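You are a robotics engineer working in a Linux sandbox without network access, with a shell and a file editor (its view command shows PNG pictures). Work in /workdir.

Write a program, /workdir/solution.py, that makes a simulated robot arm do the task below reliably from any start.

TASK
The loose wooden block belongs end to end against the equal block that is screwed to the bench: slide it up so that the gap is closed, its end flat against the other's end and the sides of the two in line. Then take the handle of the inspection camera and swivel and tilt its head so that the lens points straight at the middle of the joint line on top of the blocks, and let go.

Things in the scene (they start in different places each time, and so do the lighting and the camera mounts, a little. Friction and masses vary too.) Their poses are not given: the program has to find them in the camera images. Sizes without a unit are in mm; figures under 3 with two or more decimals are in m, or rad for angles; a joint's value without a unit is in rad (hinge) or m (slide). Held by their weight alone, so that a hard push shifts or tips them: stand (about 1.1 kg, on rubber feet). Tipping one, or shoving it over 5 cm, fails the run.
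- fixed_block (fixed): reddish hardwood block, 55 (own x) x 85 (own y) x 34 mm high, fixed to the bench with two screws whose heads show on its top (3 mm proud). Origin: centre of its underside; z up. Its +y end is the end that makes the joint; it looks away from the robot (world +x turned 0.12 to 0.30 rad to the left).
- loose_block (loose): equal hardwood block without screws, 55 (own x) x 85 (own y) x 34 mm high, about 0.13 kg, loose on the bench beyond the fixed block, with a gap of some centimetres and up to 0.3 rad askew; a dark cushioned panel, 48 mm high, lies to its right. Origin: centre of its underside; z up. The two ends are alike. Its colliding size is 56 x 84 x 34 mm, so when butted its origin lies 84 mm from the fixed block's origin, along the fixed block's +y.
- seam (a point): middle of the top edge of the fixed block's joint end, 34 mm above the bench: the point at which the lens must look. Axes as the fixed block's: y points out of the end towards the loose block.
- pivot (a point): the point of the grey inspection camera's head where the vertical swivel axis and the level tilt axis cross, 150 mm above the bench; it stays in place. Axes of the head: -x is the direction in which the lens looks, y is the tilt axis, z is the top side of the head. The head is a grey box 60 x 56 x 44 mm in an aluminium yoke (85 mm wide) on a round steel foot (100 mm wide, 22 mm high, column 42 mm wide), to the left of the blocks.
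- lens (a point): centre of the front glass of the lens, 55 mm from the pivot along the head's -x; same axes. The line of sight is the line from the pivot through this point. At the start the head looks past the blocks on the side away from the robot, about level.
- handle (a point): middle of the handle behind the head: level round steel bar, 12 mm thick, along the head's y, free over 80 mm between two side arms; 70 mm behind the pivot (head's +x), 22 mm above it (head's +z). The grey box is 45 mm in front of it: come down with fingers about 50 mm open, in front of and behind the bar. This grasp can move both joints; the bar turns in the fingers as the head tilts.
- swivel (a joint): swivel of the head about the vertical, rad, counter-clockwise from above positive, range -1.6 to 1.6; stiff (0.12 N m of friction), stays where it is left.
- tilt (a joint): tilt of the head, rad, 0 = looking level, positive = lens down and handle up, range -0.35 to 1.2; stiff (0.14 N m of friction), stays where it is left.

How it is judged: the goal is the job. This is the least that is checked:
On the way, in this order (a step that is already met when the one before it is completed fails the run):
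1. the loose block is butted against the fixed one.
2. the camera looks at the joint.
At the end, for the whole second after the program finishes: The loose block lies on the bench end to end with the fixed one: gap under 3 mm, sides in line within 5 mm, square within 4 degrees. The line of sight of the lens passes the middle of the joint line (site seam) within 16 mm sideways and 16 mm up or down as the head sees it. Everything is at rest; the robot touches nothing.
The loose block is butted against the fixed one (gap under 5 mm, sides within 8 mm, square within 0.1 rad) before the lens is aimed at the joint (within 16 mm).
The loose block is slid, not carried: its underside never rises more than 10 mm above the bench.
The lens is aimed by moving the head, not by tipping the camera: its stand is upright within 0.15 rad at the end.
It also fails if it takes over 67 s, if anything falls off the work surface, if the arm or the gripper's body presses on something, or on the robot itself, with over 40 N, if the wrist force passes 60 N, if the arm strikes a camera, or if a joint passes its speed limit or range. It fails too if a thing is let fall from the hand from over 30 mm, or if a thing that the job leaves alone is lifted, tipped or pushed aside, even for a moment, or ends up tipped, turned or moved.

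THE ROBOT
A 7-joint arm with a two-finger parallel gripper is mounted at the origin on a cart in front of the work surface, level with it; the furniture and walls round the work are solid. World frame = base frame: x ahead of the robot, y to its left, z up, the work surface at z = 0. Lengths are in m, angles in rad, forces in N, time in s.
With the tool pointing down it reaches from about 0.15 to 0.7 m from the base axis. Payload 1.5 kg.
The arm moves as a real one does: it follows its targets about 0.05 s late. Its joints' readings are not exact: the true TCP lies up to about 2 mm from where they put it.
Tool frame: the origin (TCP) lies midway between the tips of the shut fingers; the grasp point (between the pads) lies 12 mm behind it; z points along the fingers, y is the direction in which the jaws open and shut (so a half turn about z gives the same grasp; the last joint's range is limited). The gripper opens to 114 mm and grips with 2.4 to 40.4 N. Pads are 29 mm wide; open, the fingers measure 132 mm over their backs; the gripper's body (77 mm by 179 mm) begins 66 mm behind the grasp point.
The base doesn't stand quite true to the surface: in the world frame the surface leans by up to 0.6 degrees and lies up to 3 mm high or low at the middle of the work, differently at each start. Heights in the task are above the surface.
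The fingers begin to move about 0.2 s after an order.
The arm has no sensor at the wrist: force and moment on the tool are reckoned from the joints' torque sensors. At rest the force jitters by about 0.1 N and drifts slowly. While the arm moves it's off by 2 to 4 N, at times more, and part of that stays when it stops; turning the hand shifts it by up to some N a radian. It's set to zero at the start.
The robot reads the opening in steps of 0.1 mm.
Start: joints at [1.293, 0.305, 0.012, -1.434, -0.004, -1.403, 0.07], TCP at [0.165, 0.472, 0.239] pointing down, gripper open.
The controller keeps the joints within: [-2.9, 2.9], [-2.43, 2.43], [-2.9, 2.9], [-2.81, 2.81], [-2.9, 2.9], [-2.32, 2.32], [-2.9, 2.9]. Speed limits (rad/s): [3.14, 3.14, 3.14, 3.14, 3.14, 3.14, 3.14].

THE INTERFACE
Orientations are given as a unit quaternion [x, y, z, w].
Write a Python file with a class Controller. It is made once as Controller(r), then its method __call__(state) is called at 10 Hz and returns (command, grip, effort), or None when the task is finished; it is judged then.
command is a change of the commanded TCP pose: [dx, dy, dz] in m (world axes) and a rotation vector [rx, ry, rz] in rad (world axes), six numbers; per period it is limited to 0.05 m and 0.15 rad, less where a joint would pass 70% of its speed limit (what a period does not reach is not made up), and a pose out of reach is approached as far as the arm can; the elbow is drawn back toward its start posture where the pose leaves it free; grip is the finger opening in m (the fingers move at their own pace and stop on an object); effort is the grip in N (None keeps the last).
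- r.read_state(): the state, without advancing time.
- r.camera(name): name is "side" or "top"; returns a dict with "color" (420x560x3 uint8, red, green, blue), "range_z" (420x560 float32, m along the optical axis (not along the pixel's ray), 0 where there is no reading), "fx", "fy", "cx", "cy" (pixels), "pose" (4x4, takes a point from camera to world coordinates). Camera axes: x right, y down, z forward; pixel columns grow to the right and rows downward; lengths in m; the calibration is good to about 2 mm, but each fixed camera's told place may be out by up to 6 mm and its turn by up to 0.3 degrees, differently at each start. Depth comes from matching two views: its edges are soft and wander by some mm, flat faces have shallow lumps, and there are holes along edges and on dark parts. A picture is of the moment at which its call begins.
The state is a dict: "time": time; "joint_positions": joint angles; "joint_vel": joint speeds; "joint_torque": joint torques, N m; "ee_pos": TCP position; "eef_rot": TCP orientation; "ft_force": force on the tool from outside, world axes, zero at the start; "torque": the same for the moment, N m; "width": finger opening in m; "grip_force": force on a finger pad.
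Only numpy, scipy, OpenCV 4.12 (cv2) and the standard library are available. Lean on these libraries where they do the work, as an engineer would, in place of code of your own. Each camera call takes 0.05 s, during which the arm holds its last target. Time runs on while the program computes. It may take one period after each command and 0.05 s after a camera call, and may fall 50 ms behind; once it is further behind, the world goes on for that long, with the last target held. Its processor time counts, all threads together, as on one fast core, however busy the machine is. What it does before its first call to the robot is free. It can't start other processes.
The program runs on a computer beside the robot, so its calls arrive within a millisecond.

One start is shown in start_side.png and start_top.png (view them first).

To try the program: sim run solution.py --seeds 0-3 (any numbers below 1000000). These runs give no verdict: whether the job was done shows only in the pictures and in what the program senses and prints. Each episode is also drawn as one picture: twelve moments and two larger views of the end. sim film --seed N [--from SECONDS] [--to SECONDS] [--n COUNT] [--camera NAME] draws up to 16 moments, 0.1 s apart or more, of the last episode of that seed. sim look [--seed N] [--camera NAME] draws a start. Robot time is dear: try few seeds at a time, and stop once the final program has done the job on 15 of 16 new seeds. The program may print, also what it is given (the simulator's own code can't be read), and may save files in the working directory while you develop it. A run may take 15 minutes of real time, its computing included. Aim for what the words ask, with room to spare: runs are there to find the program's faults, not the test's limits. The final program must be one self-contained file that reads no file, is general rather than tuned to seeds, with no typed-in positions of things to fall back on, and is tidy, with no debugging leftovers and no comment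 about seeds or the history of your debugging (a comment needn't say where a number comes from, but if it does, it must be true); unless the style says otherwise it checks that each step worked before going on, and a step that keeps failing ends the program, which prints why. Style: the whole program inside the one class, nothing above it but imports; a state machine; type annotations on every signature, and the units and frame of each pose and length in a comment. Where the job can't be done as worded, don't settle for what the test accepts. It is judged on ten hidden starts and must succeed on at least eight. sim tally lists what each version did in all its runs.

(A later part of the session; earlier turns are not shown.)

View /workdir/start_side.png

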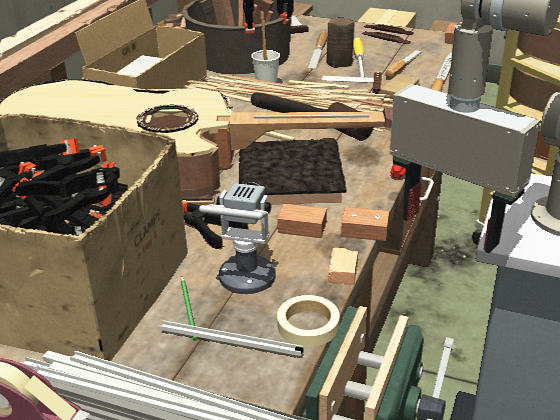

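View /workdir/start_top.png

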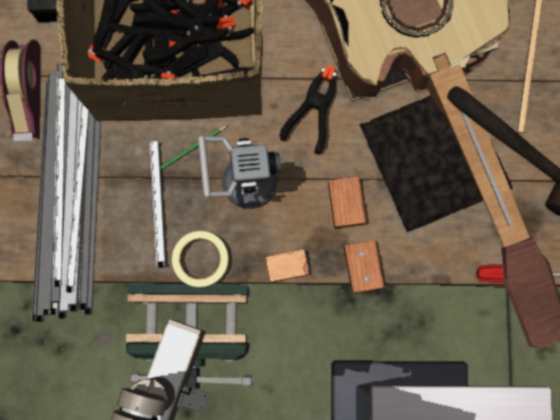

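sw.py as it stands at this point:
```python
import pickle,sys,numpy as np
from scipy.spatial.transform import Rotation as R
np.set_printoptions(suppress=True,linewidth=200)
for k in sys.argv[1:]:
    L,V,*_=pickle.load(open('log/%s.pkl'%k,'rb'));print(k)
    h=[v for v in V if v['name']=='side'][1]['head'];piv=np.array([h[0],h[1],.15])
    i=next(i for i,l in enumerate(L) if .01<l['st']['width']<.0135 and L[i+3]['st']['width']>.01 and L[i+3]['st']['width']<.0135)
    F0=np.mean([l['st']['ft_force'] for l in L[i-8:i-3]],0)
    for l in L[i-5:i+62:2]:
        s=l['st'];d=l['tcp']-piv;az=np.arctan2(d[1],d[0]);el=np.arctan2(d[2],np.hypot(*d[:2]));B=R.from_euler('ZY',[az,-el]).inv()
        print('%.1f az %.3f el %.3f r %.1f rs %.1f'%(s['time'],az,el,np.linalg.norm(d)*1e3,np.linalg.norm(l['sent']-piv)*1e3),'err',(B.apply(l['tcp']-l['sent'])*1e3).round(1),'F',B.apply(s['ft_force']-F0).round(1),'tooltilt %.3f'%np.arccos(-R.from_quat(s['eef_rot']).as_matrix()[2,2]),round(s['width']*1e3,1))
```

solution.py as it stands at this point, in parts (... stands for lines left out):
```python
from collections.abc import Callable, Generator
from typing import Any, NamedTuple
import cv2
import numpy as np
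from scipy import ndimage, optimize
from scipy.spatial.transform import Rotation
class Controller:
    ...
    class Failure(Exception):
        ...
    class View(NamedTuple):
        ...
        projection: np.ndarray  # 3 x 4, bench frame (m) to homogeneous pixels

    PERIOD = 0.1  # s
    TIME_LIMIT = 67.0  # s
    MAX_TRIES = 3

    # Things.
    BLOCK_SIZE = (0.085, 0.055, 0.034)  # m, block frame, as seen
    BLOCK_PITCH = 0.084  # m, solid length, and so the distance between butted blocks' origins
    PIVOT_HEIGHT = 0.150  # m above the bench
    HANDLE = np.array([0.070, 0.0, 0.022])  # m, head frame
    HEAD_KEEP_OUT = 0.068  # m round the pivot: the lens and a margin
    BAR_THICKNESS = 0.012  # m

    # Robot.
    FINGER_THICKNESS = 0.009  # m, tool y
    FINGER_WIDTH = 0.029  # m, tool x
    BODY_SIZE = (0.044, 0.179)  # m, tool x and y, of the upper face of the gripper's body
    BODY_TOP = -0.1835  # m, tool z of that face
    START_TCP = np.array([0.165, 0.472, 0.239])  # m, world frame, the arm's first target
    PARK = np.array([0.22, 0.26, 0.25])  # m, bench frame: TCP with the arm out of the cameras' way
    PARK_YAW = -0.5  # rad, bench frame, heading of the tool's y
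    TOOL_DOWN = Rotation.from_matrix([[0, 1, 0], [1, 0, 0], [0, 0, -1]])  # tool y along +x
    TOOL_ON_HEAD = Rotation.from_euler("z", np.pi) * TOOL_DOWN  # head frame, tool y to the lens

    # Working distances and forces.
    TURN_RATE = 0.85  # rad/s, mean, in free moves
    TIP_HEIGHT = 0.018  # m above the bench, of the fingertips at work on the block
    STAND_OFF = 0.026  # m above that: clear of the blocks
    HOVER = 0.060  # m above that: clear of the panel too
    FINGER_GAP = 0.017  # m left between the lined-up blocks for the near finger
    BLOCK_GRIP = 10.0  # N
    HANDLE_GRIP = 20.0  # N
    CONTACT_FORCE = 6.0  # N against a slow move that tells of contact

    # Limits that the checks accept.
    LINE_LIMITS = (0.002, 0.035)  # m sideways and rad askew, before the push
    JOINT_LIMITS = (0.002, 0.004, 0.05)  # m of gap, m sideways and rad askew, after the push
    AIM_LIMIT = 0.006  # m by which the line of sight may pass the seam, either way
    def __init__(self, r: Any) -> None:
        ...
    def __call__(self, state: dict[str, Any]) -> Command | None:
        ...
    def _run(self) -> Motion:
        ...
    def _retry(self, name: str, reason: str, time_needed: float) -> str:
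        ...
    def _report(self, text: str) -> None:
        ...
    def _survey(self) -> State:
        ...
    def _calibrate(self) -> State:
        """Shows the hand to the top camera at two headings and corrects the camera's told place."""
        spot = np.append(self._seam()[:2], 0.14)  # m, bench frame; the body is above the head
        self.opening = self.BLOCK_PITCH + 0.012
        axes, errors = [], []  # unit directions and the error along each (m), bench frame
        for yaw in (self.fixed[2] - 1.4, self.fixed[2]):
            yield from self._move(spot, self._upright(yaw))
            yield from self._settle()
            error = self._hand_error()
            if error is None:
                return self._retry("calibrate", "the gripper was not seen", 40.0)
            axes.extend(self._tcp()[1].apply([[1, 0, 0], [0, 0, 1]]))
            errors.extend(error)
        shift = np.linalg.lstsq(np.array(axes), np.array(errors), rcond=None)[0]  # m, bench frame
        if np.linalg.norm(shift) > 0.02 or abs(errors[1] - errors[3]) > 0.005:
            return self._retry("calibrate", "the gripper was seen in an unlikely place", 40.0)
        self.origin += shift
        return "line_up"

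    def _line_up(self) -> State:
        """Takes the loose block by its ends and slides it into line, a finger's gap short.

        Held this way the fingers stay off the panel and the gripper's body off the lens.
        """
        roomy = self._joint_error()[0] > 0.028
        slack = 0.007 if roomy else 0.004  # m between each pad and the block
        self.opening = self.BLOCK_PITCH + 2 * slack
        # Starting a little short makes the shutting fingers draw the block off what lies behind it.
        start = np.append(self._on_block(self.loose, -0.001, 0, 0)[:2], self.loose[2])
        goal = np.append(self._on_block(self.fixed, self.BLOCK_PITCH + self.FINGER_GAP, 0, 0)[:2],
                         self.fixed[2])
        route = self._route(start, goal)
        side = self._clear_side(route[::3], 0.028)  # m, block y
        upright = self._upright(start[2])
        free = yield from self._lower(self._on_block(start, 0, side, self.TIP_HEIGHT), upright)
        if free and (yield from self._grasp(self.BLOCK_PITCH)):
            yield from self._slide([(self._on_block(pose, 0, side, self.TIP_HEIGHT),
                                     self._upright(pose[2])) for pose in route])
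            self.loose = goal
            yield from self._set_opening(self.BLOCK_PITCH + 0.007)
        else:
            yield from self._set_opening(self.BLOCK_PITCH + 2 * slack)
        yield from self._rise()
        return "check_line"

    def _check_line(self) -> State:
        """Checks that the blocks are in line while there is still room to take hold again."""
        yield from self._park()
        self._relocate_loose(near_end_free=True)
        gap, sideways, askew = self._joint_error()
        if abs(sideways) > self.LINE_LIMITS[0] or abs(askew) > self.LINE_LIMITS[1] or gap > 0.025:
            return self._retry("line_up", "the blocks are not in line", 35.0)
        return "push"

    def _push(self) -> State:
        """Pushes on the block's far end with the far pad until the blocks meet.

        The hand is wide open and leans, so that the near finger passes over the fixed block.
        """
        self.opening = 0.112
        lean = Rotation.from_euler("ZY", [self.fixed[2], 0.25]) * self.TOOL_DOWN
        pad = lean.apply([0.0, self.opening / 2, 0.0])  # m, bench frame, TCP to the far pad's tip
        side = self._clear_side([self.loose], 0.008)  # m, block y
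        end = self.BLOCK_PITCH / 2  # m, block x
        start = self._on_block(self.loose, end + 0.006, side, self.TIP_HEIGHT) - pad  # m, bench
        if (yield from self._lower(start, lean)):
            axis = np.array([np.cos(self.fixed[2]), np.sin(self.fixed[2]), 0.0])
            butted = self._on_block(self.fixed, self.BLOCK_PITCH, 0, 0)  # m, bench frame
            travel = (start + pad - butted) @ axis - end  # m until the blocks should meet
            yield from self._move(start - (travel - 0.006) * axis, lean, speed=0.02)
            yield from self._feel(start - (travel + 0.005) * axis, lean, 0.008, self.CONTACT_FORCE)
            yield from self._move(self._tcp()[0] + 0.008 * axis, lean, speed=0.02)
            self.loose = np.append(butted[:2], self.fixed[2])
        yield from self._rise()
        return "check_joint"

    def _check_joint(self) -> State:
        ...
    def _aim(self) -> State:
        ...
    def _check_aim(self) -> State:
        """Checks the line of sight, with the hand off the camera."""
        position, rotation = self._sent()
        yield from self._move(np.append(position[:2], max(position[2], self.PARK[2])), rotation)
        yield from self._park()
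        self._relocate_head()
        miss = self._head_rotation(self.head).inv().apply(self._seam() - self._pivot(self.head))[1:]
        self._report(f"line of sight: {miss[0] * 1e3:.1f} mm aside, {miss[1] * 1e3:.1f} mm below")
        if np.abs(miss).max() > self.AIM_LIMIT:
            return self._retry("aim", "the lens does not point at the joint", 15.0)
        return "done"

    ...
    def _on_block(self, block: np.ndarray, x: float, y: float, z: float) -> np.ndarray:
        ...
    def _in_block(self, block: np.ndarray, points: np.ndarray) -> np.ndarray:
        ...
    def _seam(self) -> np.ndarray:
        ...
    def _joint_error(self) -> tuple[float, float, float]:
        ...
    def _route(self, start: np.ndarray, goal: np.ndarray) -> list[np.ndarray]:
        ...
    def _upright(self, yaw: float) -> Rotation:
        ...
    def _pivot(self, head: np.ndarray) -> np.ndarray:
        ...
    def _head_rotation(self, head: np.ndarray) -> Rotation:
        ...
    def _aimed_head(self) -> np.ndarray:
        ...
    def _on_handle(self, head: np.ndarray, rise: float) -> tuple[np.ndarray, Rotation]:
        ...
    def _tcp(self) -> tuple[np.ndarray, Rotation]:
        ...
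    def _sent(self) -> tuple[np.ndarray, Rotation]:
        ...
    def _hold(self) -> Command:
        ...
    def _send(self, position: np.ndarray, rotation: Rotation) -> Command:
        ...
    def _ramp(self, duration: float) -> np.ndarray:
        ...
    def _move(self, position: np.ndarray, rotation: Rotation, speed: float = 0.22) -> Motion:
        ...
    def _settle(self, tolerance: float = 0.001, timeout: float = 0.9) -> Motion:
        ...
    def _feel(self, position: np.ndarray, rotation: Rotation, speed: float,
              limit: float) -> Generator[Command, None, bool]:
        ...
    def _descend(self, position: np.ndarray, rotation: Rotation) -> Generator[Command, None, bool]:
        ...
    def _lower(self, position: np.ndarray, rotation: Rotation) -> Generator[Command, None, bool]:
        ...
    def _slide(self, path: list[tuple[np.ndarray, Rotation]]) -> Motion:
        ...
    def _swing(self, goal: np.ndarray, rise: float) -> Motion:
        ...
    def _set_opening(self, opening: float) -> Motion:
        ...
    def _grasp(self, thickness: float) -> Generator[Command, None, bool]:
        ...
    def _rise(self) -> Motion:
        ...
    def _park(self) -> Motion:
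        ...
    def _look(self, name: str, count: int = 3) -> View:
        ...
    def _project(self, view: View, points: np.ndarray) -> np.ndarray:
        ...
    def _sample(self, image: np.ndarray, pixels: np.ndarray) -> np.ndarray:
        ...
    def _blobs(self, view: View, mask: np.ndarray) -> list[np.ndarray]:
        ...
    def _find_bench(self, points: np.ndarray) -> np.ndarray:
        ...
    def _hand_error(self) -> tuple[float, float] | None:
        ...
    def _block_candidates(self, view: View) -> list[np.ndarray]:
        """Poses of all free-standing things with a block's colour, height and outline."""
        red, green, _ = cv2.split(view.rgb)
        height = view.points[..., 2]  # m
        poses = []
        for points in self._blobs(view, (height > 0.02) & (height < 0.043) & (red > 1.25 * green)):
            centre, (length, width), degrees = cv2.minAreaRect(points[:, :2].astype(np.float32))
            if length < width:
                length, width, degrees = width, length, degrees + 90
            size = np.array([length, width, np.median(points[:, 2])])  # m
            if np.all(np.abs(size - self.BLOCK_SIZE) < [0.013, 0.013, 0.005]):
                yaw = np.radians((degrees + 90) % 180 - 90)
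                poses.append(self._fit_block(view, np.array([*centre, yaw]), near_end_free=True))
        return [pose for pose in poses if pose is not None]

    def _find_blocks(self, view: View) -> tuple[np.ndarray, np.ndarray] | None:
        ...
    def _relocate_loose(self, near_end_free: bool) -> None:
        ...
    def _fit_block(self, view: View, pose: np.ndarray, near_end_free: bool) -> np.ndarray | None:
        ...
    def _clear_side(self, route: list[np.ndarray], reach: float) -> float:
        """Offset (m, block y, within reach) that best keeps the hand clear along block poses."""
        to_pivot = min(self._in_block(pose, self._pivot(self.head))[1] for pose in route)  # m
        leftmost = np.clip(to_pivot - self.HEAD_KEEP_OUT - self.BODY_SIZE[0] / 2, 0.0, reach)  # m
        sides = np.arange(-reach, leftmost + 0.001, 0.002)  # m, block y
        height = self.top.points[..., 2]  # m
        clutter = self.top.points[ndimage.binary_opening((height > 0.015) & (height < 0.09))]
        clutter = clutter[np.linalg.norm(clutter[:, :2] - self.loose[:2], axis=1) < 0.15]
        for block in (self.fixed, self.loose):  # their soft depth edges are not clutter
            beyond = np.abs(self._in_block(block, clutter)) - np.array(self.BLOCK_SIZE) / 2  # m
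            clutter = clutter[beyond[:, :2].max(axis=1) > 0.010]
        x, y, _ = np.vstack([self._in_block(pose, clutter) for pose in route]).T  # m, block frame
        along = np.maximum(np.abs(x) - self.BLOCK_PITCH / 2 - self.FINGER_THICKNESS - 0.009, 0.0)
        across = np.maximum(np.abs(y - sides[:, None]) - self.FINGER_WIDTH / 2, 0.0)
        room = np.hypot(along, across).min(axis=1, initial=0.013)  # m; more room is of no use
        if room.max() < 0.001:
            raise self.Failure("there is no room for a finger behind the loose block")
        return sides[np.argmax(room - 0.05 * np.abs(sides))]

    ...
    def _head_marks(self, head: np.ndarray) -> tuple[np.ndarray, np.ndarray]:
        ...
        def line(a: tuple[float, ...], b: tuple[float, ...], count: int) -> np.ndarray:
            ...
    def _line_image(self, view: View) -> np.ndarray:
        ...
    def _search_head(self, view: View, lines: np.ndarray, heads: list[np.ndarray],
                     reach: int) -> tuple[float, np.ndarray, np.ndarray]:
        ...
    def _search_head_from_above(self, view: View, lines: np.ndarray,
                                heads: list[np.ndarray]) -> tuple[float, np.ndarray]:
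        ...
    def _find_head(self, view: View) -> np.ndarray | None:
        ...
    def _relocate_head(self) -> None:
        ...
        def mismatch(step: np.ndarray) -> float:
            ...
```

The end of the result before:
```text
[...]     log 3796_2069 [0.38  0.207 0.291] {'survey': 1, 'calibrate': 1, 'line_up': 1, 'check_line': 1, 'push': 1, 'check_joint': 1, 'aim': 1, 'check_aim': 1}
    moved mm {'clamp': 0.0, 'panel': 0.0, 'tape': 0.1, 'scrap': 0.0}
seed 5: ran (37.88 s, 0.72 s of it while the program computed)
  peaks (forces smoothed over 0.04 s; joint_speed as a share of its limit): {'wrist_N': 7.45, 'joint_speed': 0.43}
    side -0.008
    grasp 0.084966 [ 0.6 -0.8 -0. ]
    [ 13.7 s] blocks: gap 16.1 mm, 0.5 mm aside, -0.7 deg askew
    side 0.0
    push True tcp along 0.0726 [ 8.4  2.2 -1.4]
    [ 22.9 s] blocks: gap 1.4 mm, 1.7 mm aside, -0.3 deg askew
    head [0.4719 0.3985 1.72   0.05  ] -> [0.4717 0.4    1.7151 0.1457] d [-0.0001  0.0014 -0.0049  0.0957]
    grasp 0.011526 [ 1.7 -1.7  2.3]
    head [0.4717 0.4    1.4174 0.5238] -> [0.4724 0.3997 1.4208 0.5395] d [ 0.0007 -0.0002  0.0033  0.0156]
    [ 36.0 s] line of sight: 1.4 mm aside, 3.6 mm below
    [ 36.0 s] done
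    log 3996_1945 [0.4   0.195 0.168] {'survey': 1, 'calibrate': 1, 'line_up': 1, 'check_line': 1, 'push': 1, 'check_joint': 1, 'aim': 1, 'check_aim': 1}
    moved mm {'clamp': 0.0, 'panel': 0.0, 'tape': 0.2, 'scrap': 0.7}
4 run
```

```bash
cd /workdir; cat > gp.py <<'E'
import pickle,glob,numpy as np,cv2
from scipy import ndimage as ni
from solution import Controller as C
c=C.__new__(C);A=[]
for f in sorted(glob.glob('log0/*.pkl'))+sorted(glob.glob('log/*.pkl')):
    L,V,head,fixed,loose=pickle.load(open(f,'rb'));T=[C.View(v['rgb'].astype('f4'),v['points'],v['P']) for v in V if v['name']=='top']
    cs,sn=np.cos(fixed[2]),np.sin(fixed[2])
    def W(x,y):return np.stack([fixed[0]+x*cs-y*sn,fixed[1]+x*sn+y*cs,0*x+.034],-1)
    def edge(v,x0,sg):
        o=np.arange(-.008,.008,.0001);x,y=np.meshgrid(x0+o,np.linspace(-.02,.02,20));p=c._sample(v.rgb[...,0]-v.rgb[...,1],c._project(v,W(x,y))).mean(0)
        return (x0+o[20+np.argmin(sg*ni.gaussian_filter1d(p,10,order=1)[20:-20])])*1e3
    n,fa,la=edge(T[0],-.0425,-1),edge(T[0],.0425,1),edge(T[-1],.127,1)
    print(f,'fixed near %.1f far %.1f | loose far %.1f | far-far-84 = %.1f | fit gap %.1f'%(n,fa,la,la-fa-84,(c._in_block(fixed,np.append(loose[:2],0))[0]-.084)*1e3))
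    if f.startswith('log/'):
        y,x=np.mgrid[.04:-.04:-.0003,-.055:.14:.0003];A.append(cv2.remap(T[-1].rgb[...,::-1].astype('u1'),c._project(T[-1],W(x,y)).astype('f4'),None,cv2.INTER_CUBIC))
cv2.imwrite('h.png',np.vstack([np.hstack(A[:2]),np.hstack(A[2:4])]))
E
python3 gp.py; ls -t pics | head -5
```

View /workdir/h.png

```text
log0/3594_1725.pkl fixed near -42.5 far 42.5 | loose far 127.5 | far-far-84 = 1.0 | fit gap 1.0
log0/3719_1983.pkl fixed near -42.8 far 42.8 | loose far 127.8 | far-far-84 = 1.0 | fit gap 1.2
log0/3739_1817.pkl fixed near -42.6 far 42.6 | loose far 127.3 | far-far-84 = 0.7 | fit gap 0.8
log0/3796_2069.pkl fixed near -42.4 far 42.4 | loose far 127.3 | far-far-84 = 0.9 | fit gap 0.8
log0/3863_1782.pkl fixed near -42.6 far 42.6 | loose far 127.9 | far-far-84 = 1.3 | fit gap 1.4
log0/3929_1982.pkl fixed near -42.4 far 42.4 | loose far 127.2 | far-far-84 = 0.8 | fit gap 0.7
log0/3938_1793.pkl fixed near -42.5 far 42.5 | loose far 127.7 | far-far-84 = 1.2 | fit gap 1.2
log0/3996_1945.pkl fixed near -42.6 far 42.7 | loose far 128.1 | far-far-84 = 1.4 | fit gap 1.5
log0/4024_1874.pkl fixed near -42.8 far 42.8 | loose far 128.0 | far-far-84 = 1.2 | fit gap 1.4
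log0/4041_1806.pkl fixed near -42.9 far 42.9 | loose far 128.6 | far-far-84 = 1.7 | fit gap 2.2
log0/4091_1797.pkl fixed near -42.6 far 42.6 | loose far 127.6 | far-far-84 = 1.0 | fit gap 1.1
log/3796_2069.pkl fixed near -42.4 far 42.4 | loose far 127.4 | far-far-84 = 1.0 | fit gap 0.9
log/3929_1982.pkl fixed near -42.4 far 42.4 | loose far 127.4 | far-far-84 = 1.0 | fit gap 0.9
log/3996_1945.pkl fixed near -42.6 far 42.7 | loose far 128.0 | far-far-84 = 1.3 | fit gap 1.4
log/4041_1806.pkl fixed near -42.9 far 42.9 | loose far 128.6 | far-far-84 = 1.7 | fit gap 2.1
film_26_9.png
film_26_7.png
film_26_5.png
film_26_1.png
film_22_10.png
```

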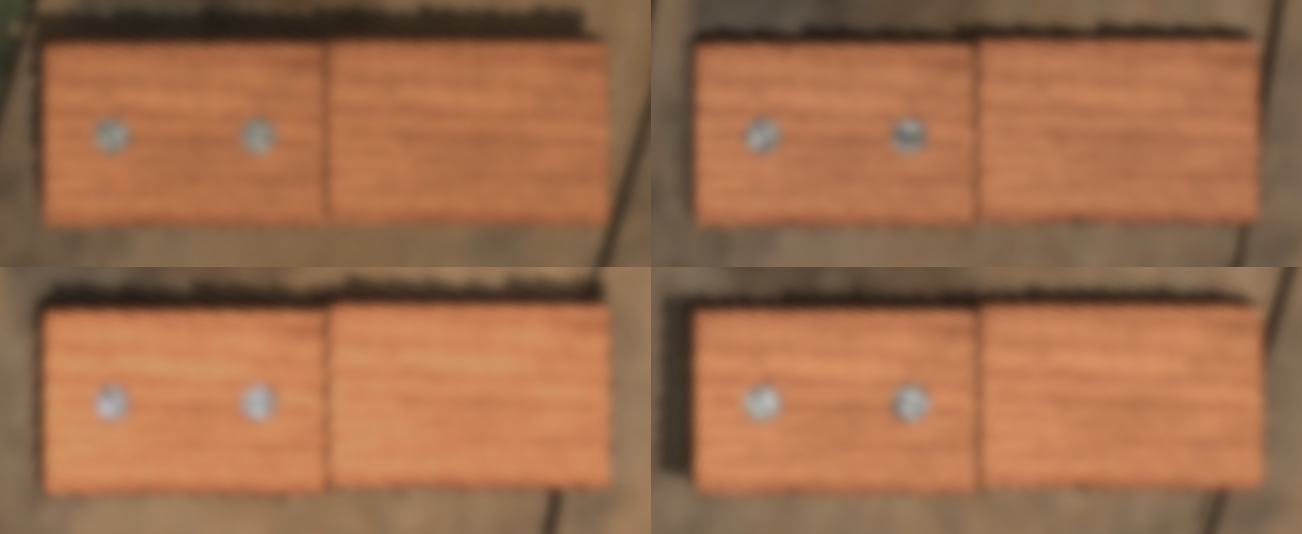

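```bash
cd /workdir; cat ed.py - > e5.py <<'E'
rep('''    BLOCK_SIZE = (0.085, 0.055, 0.034)  # m, block frame, as seen
    BLOCK_PITCH = 0.084  # m, solid length, and so the distance between butted blocks' origins
''','''    BLOCK_SIZE = (0.085, 0.055, 0.034)  # m, block frame
    BLOCK_LENGTH = BLOCK_SIZE[0]  # m
''')
s=s.replace("BLOCK_PITCH","BLOCK_LENGTH")
rep("FINGER_GAP = 0.017","FINGER_GAP = 0.016")
rep("slack = 0.007 if roomy else 0.004","slack = 0.0065 if roomy else 0.0035")
rep("self.BLOCK_LENGTH + 0.007","self.BLOCK_LENGTH + 0.006")
rep("(travel + 0.005)","(travel + 0.007)")
rep("end + 0.006, side","end + 0.0055, side")
rep("self.FINGER_THICKNESS - 0.009, 0.0)","self.FINGER_THICKNESS - 0.008, 0.0)")
rep('''        for points in self._blobs(view, (height > 0.02) & (height < 0.043) & (red > 1.25 * green)):''','''        for points in self._blobs(view, (height > 0.02) & (height < 0.043) & (red - green > 25)):''')
rep('not in line", 35.0','not in line", 36.0')
rep('at the joint", 15.0','at the joint", 17.0')
open('solution.py','w').write(s)
E
python3 e5.py; cat > det.py <<'E'
import pickle,glob,numpy as np
from solution import Controller as C
c=C.__new__(C)
for f in sorted(glob.glob('log*/*.pkl')):
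    L,V,head,fixed,loose=pickle.load(open(f,'rb'));T=[C.View(v['rgb'].astype('f4'),v['points'],v['P']) for v in V if v['name']=='top']
    b=c._find_blocks(T[0]);u=c._project(T[0],c._on_block(fixed,0,0,.034)).astype(int);px=T[0].rgb[u[1]-3:u[1]+3,u[0]-8:u[0]+8].mean((0,1))
    print(f,(b[0]-fixed).round(4),(b[1]-V[1]['loose']).round(4),'R-G',round(px[0]-px[1]),len(c._block_candidates(T[3])))
E
python3 det.py; cat solution.py tail.txt > dev.py; sim run dev.py --seeds 9,11-15 | grep -v -e drawn -e printed | cut -c1-150
```

```text
log/3796_2069.pkl [-0.     -0.     -0.0001] [ 0.  0. -0.] R-G 65 2
log/3929_1982.pkl [-0.     -0.     -0.0001] [-0.      0.      0.0004] R-G 64 2
log/3996_1945.pkl [ 0.      0.     -0.0006] [ 0.     -0.     -0.0004] R-G 71 2
log/4041_1806.pkl [-0.     -0.     -0.0001] [-0.      0.      0.0004] R-G 68 2
log0/3594_1725.pkl [ 0.     -0.      0.0003] [-0.     -0.      0.0001] R-G 62 2
log0/3719_1983.pkl [ 0.     -0.     -0.0001] [-0.     -0.      0.0001] R-G 74 2
log0/3739_1817.pkl [-0.      0.     -0.0001] [ 0.     -0.      0.0001] R-G 66 2
log0/3796_2069.pkl [-0.     -0.     -0.0001] [ 0.  0. -0.] R-G 65 2
log0/3863_1782.pkl [-0.      0.      0.0001] [ 0. -0. -0.] R-G 62 2
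log0/3929_1982.pkl [-0.     -0.     -0.0001] [-0.      0.      0.0004] R-G 64 2
log0/3938_1793.pkl [-0.      0.     -0.0002] [-0.      0.      0.0001] R-G 61 2
log0/3996_1945.pkl [ 0.      0.     -0.0006] [ 0.     -0.     -0.0004] R-G 71 2
log0/4024_1874.pkl [0.     0.     0.0006] [ 0.     -0.      0.0004] R-G 69 2
log0/4041_1806.pkl [-0.     -0.     -0.0001] [-0.      0.      0.0004] R-G 68 2
log0/4091_1797.pkl [-0.      0.      0.0001] [ 0. -0.  0.] R-G 67 2
seed 9: ran (39.73 s, 0.57 s of it while the program computed)
  peaks (forces smoothed over 0.04 s; joint_speed as a share of its limit): {'wrist_N': 7.61, 'joint_speed': 0.48}
    side -0.026
    grasp 0.084966 [-1.4 -0.  -0.8]
    [ 14.1 s] blocks: gap 15.8 mm, 0.8 mm aside, -0.8 deg askew
    side 0.0
    push True tcp along 0.0727 [ 5.9  2.6 -3.2]
    [ 24.1 s] blocks: gap 1.0 mm, 1.6 mm aside, -0.2 deg askew
    head [0.5048 0.4018 1.78   0.05  ] -> [0.5056 0.4005 1.7847 0.0127] d [ 0.0008 -0.0013  0.0047 -0.0373]
    grasp 0.011526 [-2.  -2.4 -1. ]
    head [0.5056 0.4005 1.2858 0.4923] -> [0.5054 0.4023 1.2737 0.4984] d [-0.0002  0.0018 -0.0121  0.0061]
    [ 37.8 s] line of sight: -3.3 mm aside, 2.3 mm below
    [ 37.8 s] done
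    log 4041_1806 [0.404 0.181 0.295] {'survey': 1, 'calibrate': 1, 'line_up': 1, 'check_line': 1, 'push': 1, 'check_joint': 1, 'aim': 1, 'check_aim':
    moved mm {'clamp': 0.2, 'panel': 0.0, 'tape': 0.1, 'scrap': 0.0}
seed 11: ran (63.13 s, 0.98 s of it while the program computed)
  peaks (forces smoothed over 0.04 s; joint_speed as a share of its limit): {'wrist_N': 7.44, 'joint_speed': 0.48}
    side -0.0
    grasp 0.084966 [ 1.2 -1.1  0.3]
    [ 13.0 s] blocks: gap 15.4 mm, -0.6 mm aside, -0.0 deg askew
    side 0.0
    push True tcp along 0.0737 [ 7.7  0.9 -1.9]
    [ 21.5 s] blocks: gap 0.5 mm, 0.6 mm aside, 0.2 deg askew
    head [0.5092 0.3932 1.84   0.05  ] -> [ 0.5102  0.3906  1.8005 -0.0659] d [ 0.001  -0.0026 -0.0395 -0.1159]
    grasp 0.011322 [ 1.2 -1.4  1.3]
    head [0.5102 0.3906 1.0559 0.4658] -> [0.5092 0.3992 1.0488 0.3157] d [-0.001   0.0086 -0.0071 -0.15  ]
    [ 36.9 s] line of sight: -6.8 mm aside, -36.4 mm below
    [ 36.9 s] the lens does not point at the joint; repeating aim
    grasp 0.010812 [-1.9 -1.8 -0.1]
    head [0.5092 0.3992 1.0774 0.4537] -> [0.5097 0.4    1.074  0.4944] d [ 0.0005  0.0008 -0.0034  0.0406]
    [ 49.6 s] line of sight: -0.8 mm aside, 11.2 mm below
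    [ 49.6 s] the lens does not point at the joint; repeating aim
    grasp 0.011424 [-1.8  0.2 -0.6]
    head [0.5097 0.4    1.0772 0.4522] -> [0.5099 0.4002 1.0619 0.4734] d [ 0.0002  0.0002 -0.0153  0.0212]
    [ 61.3 s] line of sight: -3.6 mm aside, 5.7 mm below
    [ 61.3 s] done
    log 3544_1843 [0.354 0.184 0.129] {'survey': 1, 'calibrate': 1, 'line_up': 1, 'check_line': 1, 'push': 1, 'check_joint': 1, 'aim': 3, 'check_aim':
    moved mm {'clamp': 0.0, 'panel': 0.0, 'tape': 0.0, 'scrap': 0.9}
seed 12: ran (38.08 s, 0.33 s of it while the program computed)
  peaks (forces smoothed over 0.04 s; joint_speed as a share of its limit): {'wrist_N': 7.5, 'joint_speed': 0.46}
    side -0.0
    grasp 0.084966 [-1.5  0.   1.5]
    [ 12.5 s] blocks: gap 16.4 mm, 0.2 mm aside, -0.0 deg askew
    side 0.0
    push True tcp along 0.0715 [ 4.8  2.7 -1.5]
    [ 21.6 s] blocks: gap 0.0 mm, 1.0 mm aside, 0.1 deg askew
    head [0.5151 0.4016 1.72   0.05  ] -> [ 0.5152  0.3997  1.6964 -0.0417] d [ 0.0001 -0.0019 -0.0236 -0.0917]
    grasp 0.011526 [-1.8  2.9  0. ]
    head [0.5152 0.3997 1.0683 0.4912] -> [0.5154 0.4007 1.0607 0.4862] d [ 0.0002  0.001  -0.0076 -0.0049]
    [ 36.4 s] line of sight: -2.0 mm aside, -0.7 mm below
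    [ 36.4 s] done
    log 3687_2034 [0.369 0.203 0.147] {'survey': 1, 'calibrate': 1, 'line_up': 1, 'check_line': 1, 'push': 1, 'check_joint': 1, 'aim': 1, 'check_aim':
    moved mm {'clamp': 0.0, 'panel': 0.0, 'tape': 0.0, 'scrap': 0.0}
seed 13: ran (37.69 s, 0.34 s of it while the program computed)
  peaks (forces smoothed over 0.04 s; joint_speed as a share of its limit): {'wrist_N': 7.19, 'joint_speed': 0.5}
    side -0.0
    grasp 0.084966 [ 0.9 -0.1  0.8]
    [ 13.6 s] blocks: gap 15.7 mm, 0.6 mm aside, -0.2 deg askew
    side 0.0
    push True tcp along 0.0713 [ 9.1  2.7 -2.1]
    [ 22.8 s] blocks: gap 0.1 mm, 1.3 mm aside, 0.1 deg askew
    head [0.5037 0.4    1.72   0.05  ] -> [0.5039 0.4009 1.7478 0.0831] d [0.0002 0.001  0.0278 0.0331]
    grasp 0.011526 [1.9 2.1 2.1]
    head [0.5039 0.4009 1.2204 0.4814] -> [0.5046 0.4015 1.2142 0.498 ] d [ 0.0008  0.0005 -0.0062  0.0166]
    [ 36.0 s] line of sight: -0.8 mm aside, 4.5 mm below
    [ 36.0 s] done
    log 3870_1800 [0.387 0.18  0.296] {'survey': 1, 'calibrate': 1, 'line_up': 1, 'check_line': 1, 'push': 1, 'check_joint': 1, 'aim': 1, 'check_aim':
    moved mm {'clamp': 0.0, 'panel': 0.0, 'tape': 0.1, 'scrap': 0.0}
seed 14: ran (36.25 s, 0.3 s of it while the program computed)
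  peaks (forces smoothed over 0.04 s; joint_speed as a share of its limit): {'wrist_N': 9.12, 'joint_speed': 0.48}
    side -0.026
    grasp 0.084966 [-0.5  0.3 -0.7]
    [ 12.4 s] blocks: gap 14.9 mm, 0.1 mm aside, -0.3 deg askew
    side 0.0
    push True tcp along 0.0729 [ 8.8  3.7 -3.6]
    [ 21.9 s] blocks: gap 0.5 mm, 0.5 mm aside, -0.0 deg askew
    head [0.4914 0.3947 1.72   0.05  ] -> [0.4908 0.396  1.7405 0.0894] d [-0.0006  0.0013  0.0205  0.0394]
    grasp 0.011526 [-1.5  0.1  1.8]
    head [0.4908 0.396  1.3256 0.5194] -> [0.4912 0.3961 1.3282 0.523 ] d [0.0004 0.0001 0.0026 0.0036]
    [ 34.5 s] line of sight: 0.9 mm aside, 1.0 mm below
    [ 34.5 s] done
    log 4007_1875 [0.401 0.187 0.278] {'survey': 1, 'calibrate': 1, 'line_up': 1, 'check_line': 1, 'push': 1, 'check_joint': 1, 'aim': 1, 'check_aim':
    moved mm {'clamp': 0.0, 'panel': 0.0, 'tape': 0.1, 'scrap': 1.3}
seed 15: ran (38.03 s, 0.38 s of it while the program computed)
  peaks (forces smoothed over 0.04 s; joint_speed as a share of its limit): {'wrist_N': 7.98, 'joint_speed': 0.46}
    side -0.0
    grasp 0.084966 [-1.   0.9  2.5]
    [ 12.4 s] blocks: gap 14.4 mm, -0.4 mm aside, 0.4 deg askew
    side 0.0
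    push True tcp along 0.0733 [ 6.6  2.8 -0.2]
    [ 22.4 s] blocks: gap 0.1 mm, -1.0 mm aside, 0.0 deg askew
    head [0.4925 0.4007 1.84   0.05  ] -> [0.4913 0.4028 1.8687 0.1417] d [-0.0011  0.0021  0.0287  0.0917]
    grasp 0.011526 [-1.1 -0.6  2.6]
    head [0.4913 0.4028 1.2961 0.5116] -> [0.4924 0.4016 1.2935 0.5141] d [ 0.001  -0.0012 -0.0027  0.0025]
    [ 36.3 s] line of sight: 0.8 mm aside, 0.2 mm below
    [ 36.3 s] done
    log 3932_1985 [0.393 0.199 0.128] {'survey': 1, 'calibrate': 1, 'line_up': 1, 'check_line': 1, 'push': 1, 'check_joint': 1, 'aim': 1, 'check_aim':
    moved mm {'clamp': 0.0, 'panel': 0.0, 'tape': 0.0, 'scrap': 0.0}
6 run
```

```bash
cd /workdir; cat > ov.py <<'E'
import pickle,sys,numpy as np,cv2
from solution import Controller as C
c=C.__new__(C);A=[]
L,V,head,fixed,loose=pickle.load(open('log/%s.pkl'%sys.argv[1],'rb'))
for i in [i for i,v in enumerate(V) if v['name']=='side']:
    T,D=[C.View(v['rgb'].astype('f4'),v['points'],v['P']) for v in V[i-1:i+1]]
    c.head=V[i]['head'];it=iter([T,D]);c._look=lambda n:next(it);c._relocate_head();h=c.head
    sc,_,sl=c._search_head(D,c._line_image(D),[h],13);print(h.round(4),sl,round(sc,1),round(c._search_head(T,c._line_image(T),[h],0)[0],1));B=[]
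    if not A:O=[c._project(v,c._pivot(h)).astype(int)-[52,35] for v in(T,D)]
    for v,s,o in((T,0,O[0]),(D,sl,O[1])):
        u=c._project(v,c._head_marks(h)[0])+s
        b=cv2.resize(v.rgb[o[1]-10:o[1]+(70 if v is T else 110),o[0]:o[0]+96,::-1].astype('u1'),None,fx=5,fy=5,interpolation=cv2.INTER_CUBIC)
        for p in (u-o+[.5,10.5])*5: cv2.circle(b,tuple(p.astype(int)),1,(0,0,255),-1)
        B.append(b)
    A.append(np.vstack(B))
cv2.imwrite('h.png',np.hstack(A))
E
python3 ov.py 3544_1843; sed -i 's/i+62:2/i+70:2/' sw.py; python3 sw.py 3544_1843
python3 - <<'E'
import pickle,numpy as np,cv2
A=[]
for k in('3544_1843','4007_1875','3996_1945'):
    V=pickle.load(open('/workdir/log/%s.pkl'%k,'rb'))[1];T=[v for v in V if v['name']=='top'];u=T[0]['P']@np.r_[.36,.31,.025,1];x,y=(u[:2]/u[2]).astype(int)
    A.append(np.vstack([cv2.resize(v['rgb'][y-30:y+30,x-35:x+35,::-1].astype('u1'),None,fx=5,fy=5) for v in(T[0],T[-1])]))
cv2.imwrite('/workdir/g.png',np.hstack(A))
E
```

View /workdir/h.png

View /workdir/g.png

```text
[ 0.5102  0.3905  1.801  -0.0662] [-10  -2] 48.6 34.6
[0.5092 0.3992 1.0488 0.3156] [-10  -2] 32.3 32.5
[0.5096 0.3999 1.0761 0.4911] [-10  -2] 30.6 31.1
[0.5098 0.4001 1.0618 0.4714] [-9 -3] 31.0 31.7
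3544_1843
26.6 az 1.802 el 0.040 r 70.6 rs 70.3 err [0.2 0.1 0.4] F [-0.3 -0.5 -0.2] tooltilt 0.068 44.0
26.8 az 1.803 el 0.030 r 70.5 rs 70.3 err [ 0.2  0.2 -0.3] F [ 0.2 -1.   0.2] tooltilt 0.069 37.0
27.0 az 1.803 el 0.028 r 69.8 rs 70.3 err [-0.6  0.2 -0.4] F [-1.  -0.6 -0.4] tooltilt 0.071 15.0
27.2 az 1.804 el 0.029 r 68.1 rs 70.3 err [-2.3  0.3 -0.3] F [-1.8 -2.5  0.7] tooltilt 0.074 11.3
27.4 az 1.795 el 0.027 r 68.1 rs 70.3 err [-2.3  0.3 -0.5] F [-0.8 -2.1  2.1] tooltilt 0.075 11.3
27.6 az 1.775 el 0.022 r 68.8 rs 70.3 err [-1.5  0.9 -0.8] F [-3.7  0.1  2.6] tooltilt 0.074 11.3
27.8 az 1.745 el 0.021 r 69.8 rs 70.3 err [-0.6  1.9 -0.9] F [-2.9  0.   0.9] tooltilt 0.071 11.3
28.0 az 1.704 el 0.020 r 71.4 rs 70.3 err [ 1.1  2.9 -1. ] F [-2.7  0.4  2.8] tooltilt 0.067 11.3
28.2 az 1.648 el 0.022 r 72.5 rs 70.3 err [ 2.3  3.7 -0.8] F [-1.   2.1  3.5] tooltilt 0.065 11.3
28.4 az 1.596 el 0.022 r 74.2 rs 70.3 err [ 4.1  5.1 -0.8] F [-1.1  2.9  2.9] tooltilt 0.066 11.3
28.6 az 1.536 el 0.023 r 75.4 rs 70.3 err [ 5.3  6.2 -0.8] F [-0.6  2.3  2.5] tooltilt 0.064 11.3
28.8 az 1.467 el 0.023 r 75.3 rs 70.3 err [ 5.3  6.8 -0.8] F [0.1 0.9 2.5] tooltilt 0.064 11.3
29.0 az 1.399 el 0.023 r 75.3 rs 70.3 err [ 5.3  7.2 -0.7] F [0.3 0.6 2.2] tooltilt 0.064 11.3
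29.2 az 1.334 el 0.024 r 75.1 rs 70.3 err [ 5.2  7.5 -0.7] F [-0.3  1.9  2.5] tooltilt 0.063 11.3
29.4 az 1.256 el 0.028 r 74.6 rs 70.3 err [ 4.5  6.4 -0.4] F [2.6 3.  4.2] tooltilt 0.062 11.3
29.6 az 1.158 el 0.038 r 74.4 rs 70.3 err [4.1 3.  0.3] F [3.5 3.1 4.3] tooltilt 0.058 11.3
29.8 az 1.094 el 0.038 r 72.6 rs 70.3 err [2.2 1.1 0.3] F [5.6 3.4 4.8] tooltilt 0.061 11.3
30.0 az 1.056 el 0.033 r 71.2 rs 70.3 err [ 0.9 -0.2 -0. ] F [6.  4.1 4.6] tooltilt 0.065 11.3
30.2 az 1.049 el 0.031 r 70.8 rs 70.3 err [ 0.5 -0.5 -0.2] F [5.3 4.1 4.8] tooltilt 0.066 11.3
30.4 az 1.046 el -0.011 r 71.3 rs 70.3 err [ 1.1 -0.7 -4. ] F [6.7 1.7 6.7] tooltilt 0.062 11.2
30.6 az 1.041 el -0.003 r 69.7 rs 70.3 err [-0.4 -1.  -5.8] F [5.  0.6 2.7] tooltilt 0.038 11.2
30.8 az 1.038 el 0.023 r 68.1 rs 70.3 err [-1.8 -1.3 -7.5] F [4.2 0.4 1.2] tooltilt 0.005 11.1
31.0 az 1.034 el 0.086 r 67.6 rs 70.3 err [-2.3 -1.5 -7.5] F [3.8 1.  0.7] tooltilt 0.065 11.1
31.2 az 1.033 el 0.162 r 67.2 rs 70.3 err [-2.8 -1.5 -7.1] F [2.5 1.  0.3] tooltilt 0.133 11.1
31.4 az 1.033 el 0.242 r 66.9 rs 70.3 err [-3.2 -1.5 -6.6] F [ 2.1  1.4 -0.1] tooltilt 0.205 11.1
31.6 az 1.030 el 0.328 r 64.9 rs 70.3 err [-5.3 -1.7 -5.5] F [ 2.1 -0.1  1.7] tooltilt 0.271 11.1
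31.8 az 1.012 el 0.399 r 63.7 rs 70.3 err [-6.4 -2.7 -4.9] F [ 3.8  0.9 -0.7] tooltilt 0.335 11.1
32.0 az 1.013 el 0.461 r 63.9 rs 70.3 err [-6.3 -2.6 -4.1] F [ 3.3  2.1 -0.5] tooltilt 0.389 11.1
32.2 az 1.026 el 0.506 r 65.0 rs 70.3 err [-5.2 -1.8 -3.4] F [ 2.4  1.  -0.9] tooltilt 0.432 11.1
32.4 az 1.050 el 0.536 r 66.5 rs 70.3 err [-3.8 -0.4 -2.1] F [-0.3  0.5 -3.3] tooltilt 0.454 11.1
32.6 az 1.059 el 0.543 r 67.6 rs 70.3 err [-2.7  0.2 -1.6] F [ 0.2  0.4 -2.9] tooltilt 0.458 11.1
32.8 az 1.063 el 0.547 r 68.2 rs 70.3 err [-2.2  0.4 -1.3] F [-0.3  0.6 -4.3] tooltilt 0.460 11.1
33.0 az 1.064 el 0.547 r 68.5 rs 68.4 err [ 0.2 -0.  -0.1] F [-0.5  0.5 -4.7] tooltilt 0.461 11.1
33.2 az 1.064 el 0.546 r 68.6 rs 68.4 err [ 0.2 -0.1 -0.1] F [-0.8  1.3 -4.3] tooltilt 0.461 11.1
33.4 az 1.056 el 0.561 r 70.4 rs 68.4 err [ 2.  -0.6  0.9] F [ 1.5 -0.9 -2. ] tooltilt 0.466 28.9
33.6 az 1.009 el 0.572 r 68.1 rs 68.4 err [-0.2 -3.3  1.6] F [-1.  -0.8 -0.9] tooltilt 0.462 39.8
33.8 az 1.032 el 0.572 r 67.8 rs 68.7 err [-0.8 -1.9 -1. ] F [0.5 0.2 0.7] tooltilt 0.461 40.0
34.0 az 1.083 el 0.741 r 69.6 rs 73.2 err [-3.4  1.  -5.5] F [-0.5  0.8 -0.3] tooltilt 0.458 40.0
```

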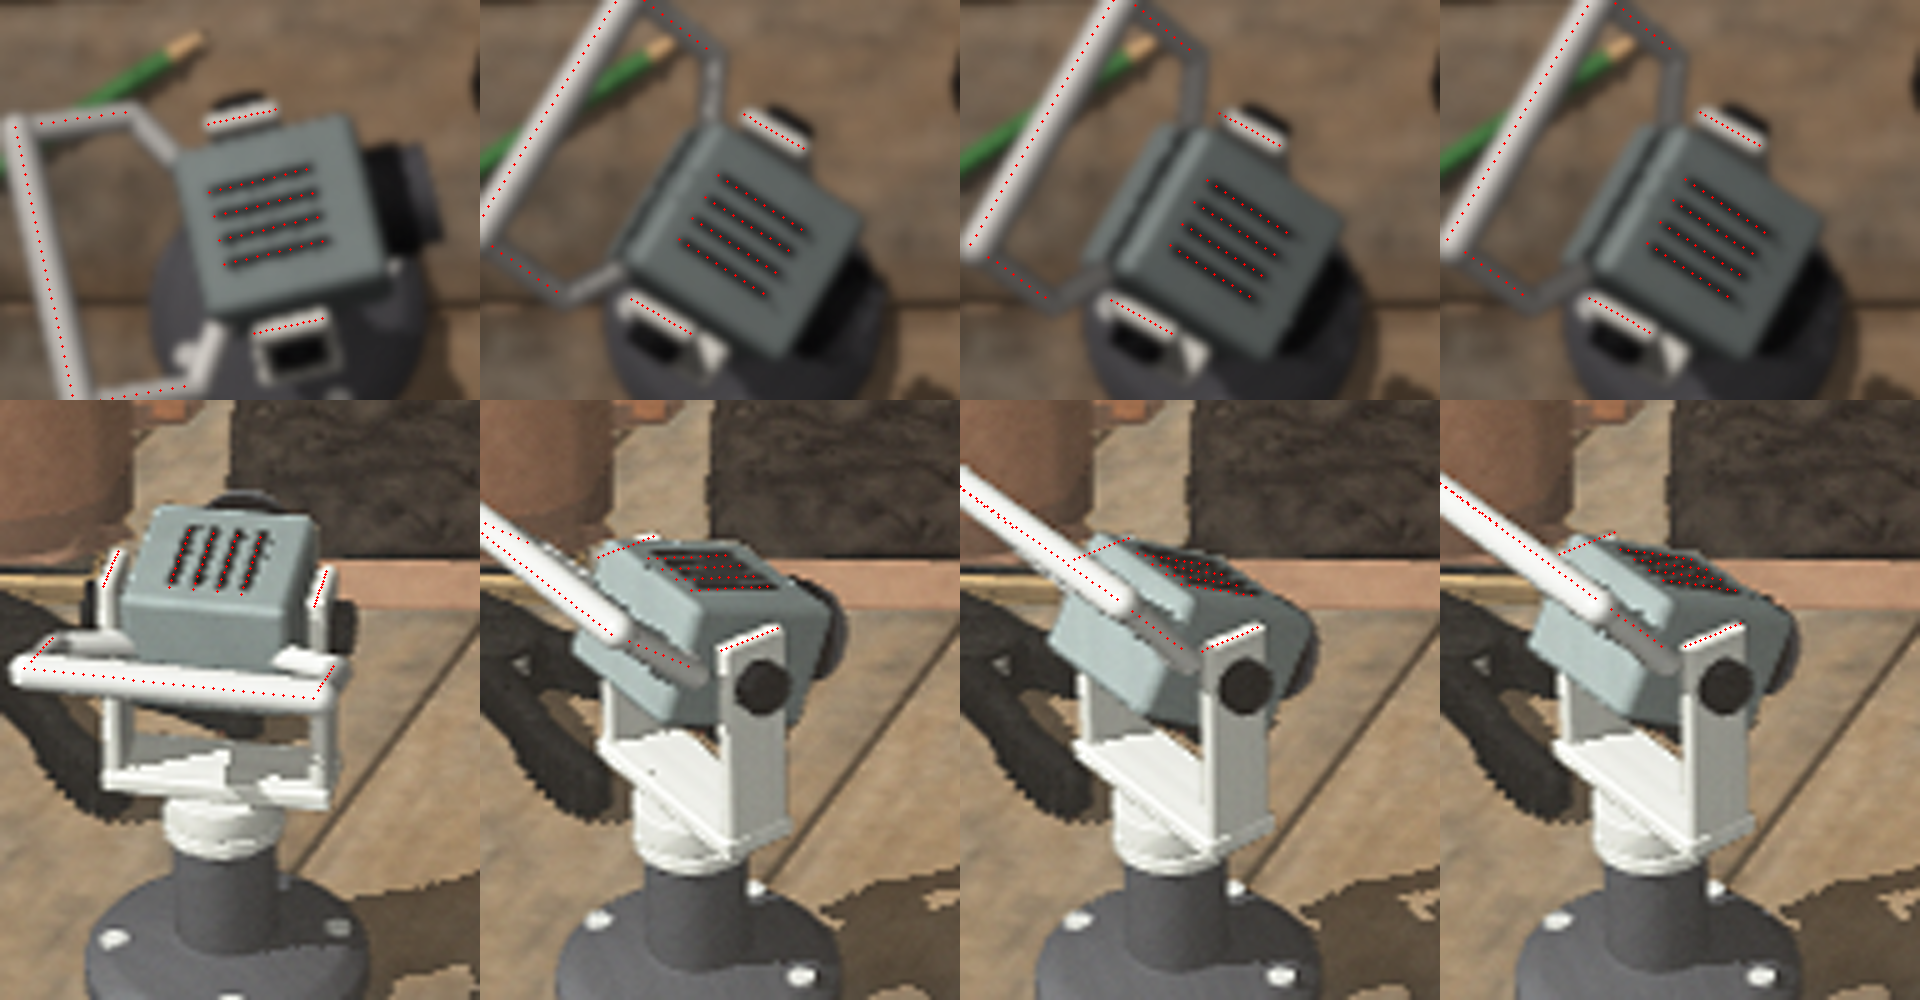

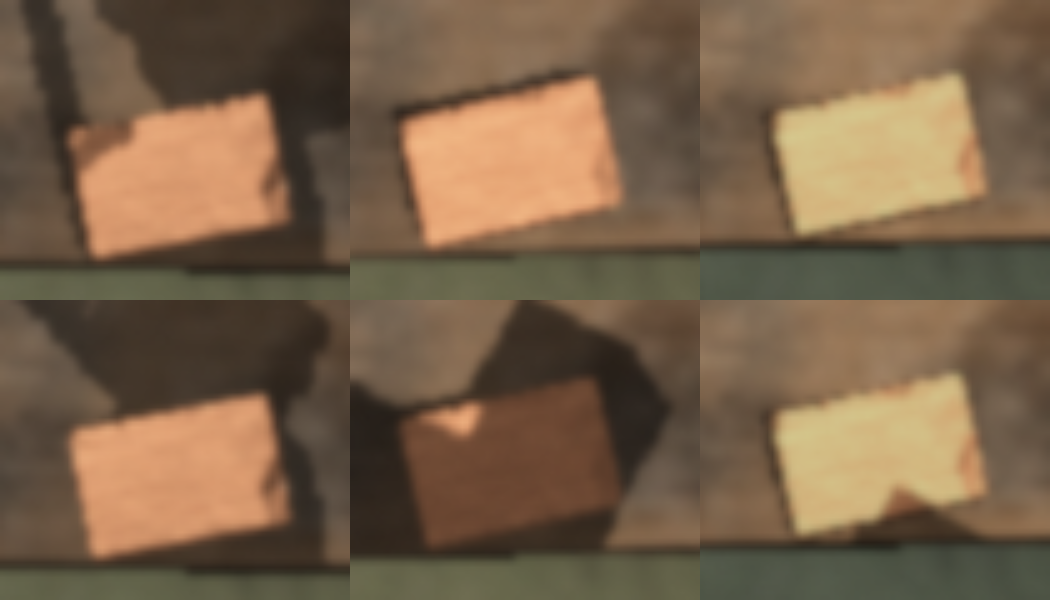

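```bash
cd /workdir; python3 - <<'E'
import pickle,glob,numpy as np
from solution import Controller as C
c=C.__new__(C)
for f in sorted(glob.glob('log/*.pkl')):
    L,V,head,fixed,loose=pickle.load(open(f,'rb'));o=[]
    for v in V[1:3]:
        c._tcp=lambda:v['tcp'];c._look=lambda *a,**k:C.View(v['rgb'].astype('f4'),v['points'],v['P']);o.append(np.round(np.array(c._hand_error())*1e3,1))
    v=V[0];P=v['points'].reshape(-1,3);q=c._in_block(fixed,P);m=(abs(q[:,0])<.03)&(abs(q[:,1])<.018)
    h=[x for x in V if x['name']=='side'][-1]['head'];m2=np.hypot(P[:,0]-h[0],P[:,1]-h[1]+.005)<.017
    T=C.View(v['rgb'].astype('f4'),v['points'],v['P']);cs,sn=np.cos(fixed[2]),np.sin(fixed[2])
    print(f,o,'block z %.1f head z %.1f'%(np.median(P[m,2])*1e3,np.median(P[m2,2])*1e3))
E
sim film --seed 11 --from 26.8 --to 44.8 --n 16 --camera side; python3 -c "
import cv2,numpy as np,glob,os
a=cv2.imread(max(glob.glob('pics/*'),key=os.path.getmtime));T=[cv2.resize(a[r*225+65:r*225+180,c*300+85:c*300+160],None,fx=3.2,fy=3.2,interpolation=cv2.INTER_CUBIC) for r in range(4) for c in range(4)]
cv2.imwrite('h.png',np.vstack([np.hstack(T[:8]),np.hstack(T[8:])]))"
```

View /workdir/h.png

```text
log/3544_1843.pkl [array([-5.4,  1.9]), array([-0.7,  2.8])] block z 34.7 head z 172.8
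log/3687_2034.pkl [array([1.2, 0.6]), array([ 3.4, -1.5])] block z 33.1 head z 173.5
log/3796_2069.pkl [array([ 0.5, -1. ]), array([ 7.5, -1.3])] block z 33.9 head z 171.8
log/3870_1800.pkl [array([ 4.3, -4.1]), array([ 0.1, -4.4])] block z 34.1 head z 172.9
log/3929_1982.pkl [array([ 2.2, -4.4]), array([ 0.1, -4.2])] block z 34.1 head z 172.1
log/3932_1985.pkl [array([ 2. , -2.1]), array([ 2.6, -2.8])] block z 34.4 head z 170.8
log/3996_1945.pkl [array([0.2, 3.9]), array([-1. ,  5.5])] block z 34.0 head z 172.4
log/4007_1875.pkl [array([ 3.1, -1.6]), array([ 6.2, -0.6])] block z 32.7 head z 172.2
log/4041_1806.pkl [array([8.5, 3.5]), array([-1.3,  3.9])] block z 33.0 head z 174.0
picture: /workdir/pics/part_1_11.png
```

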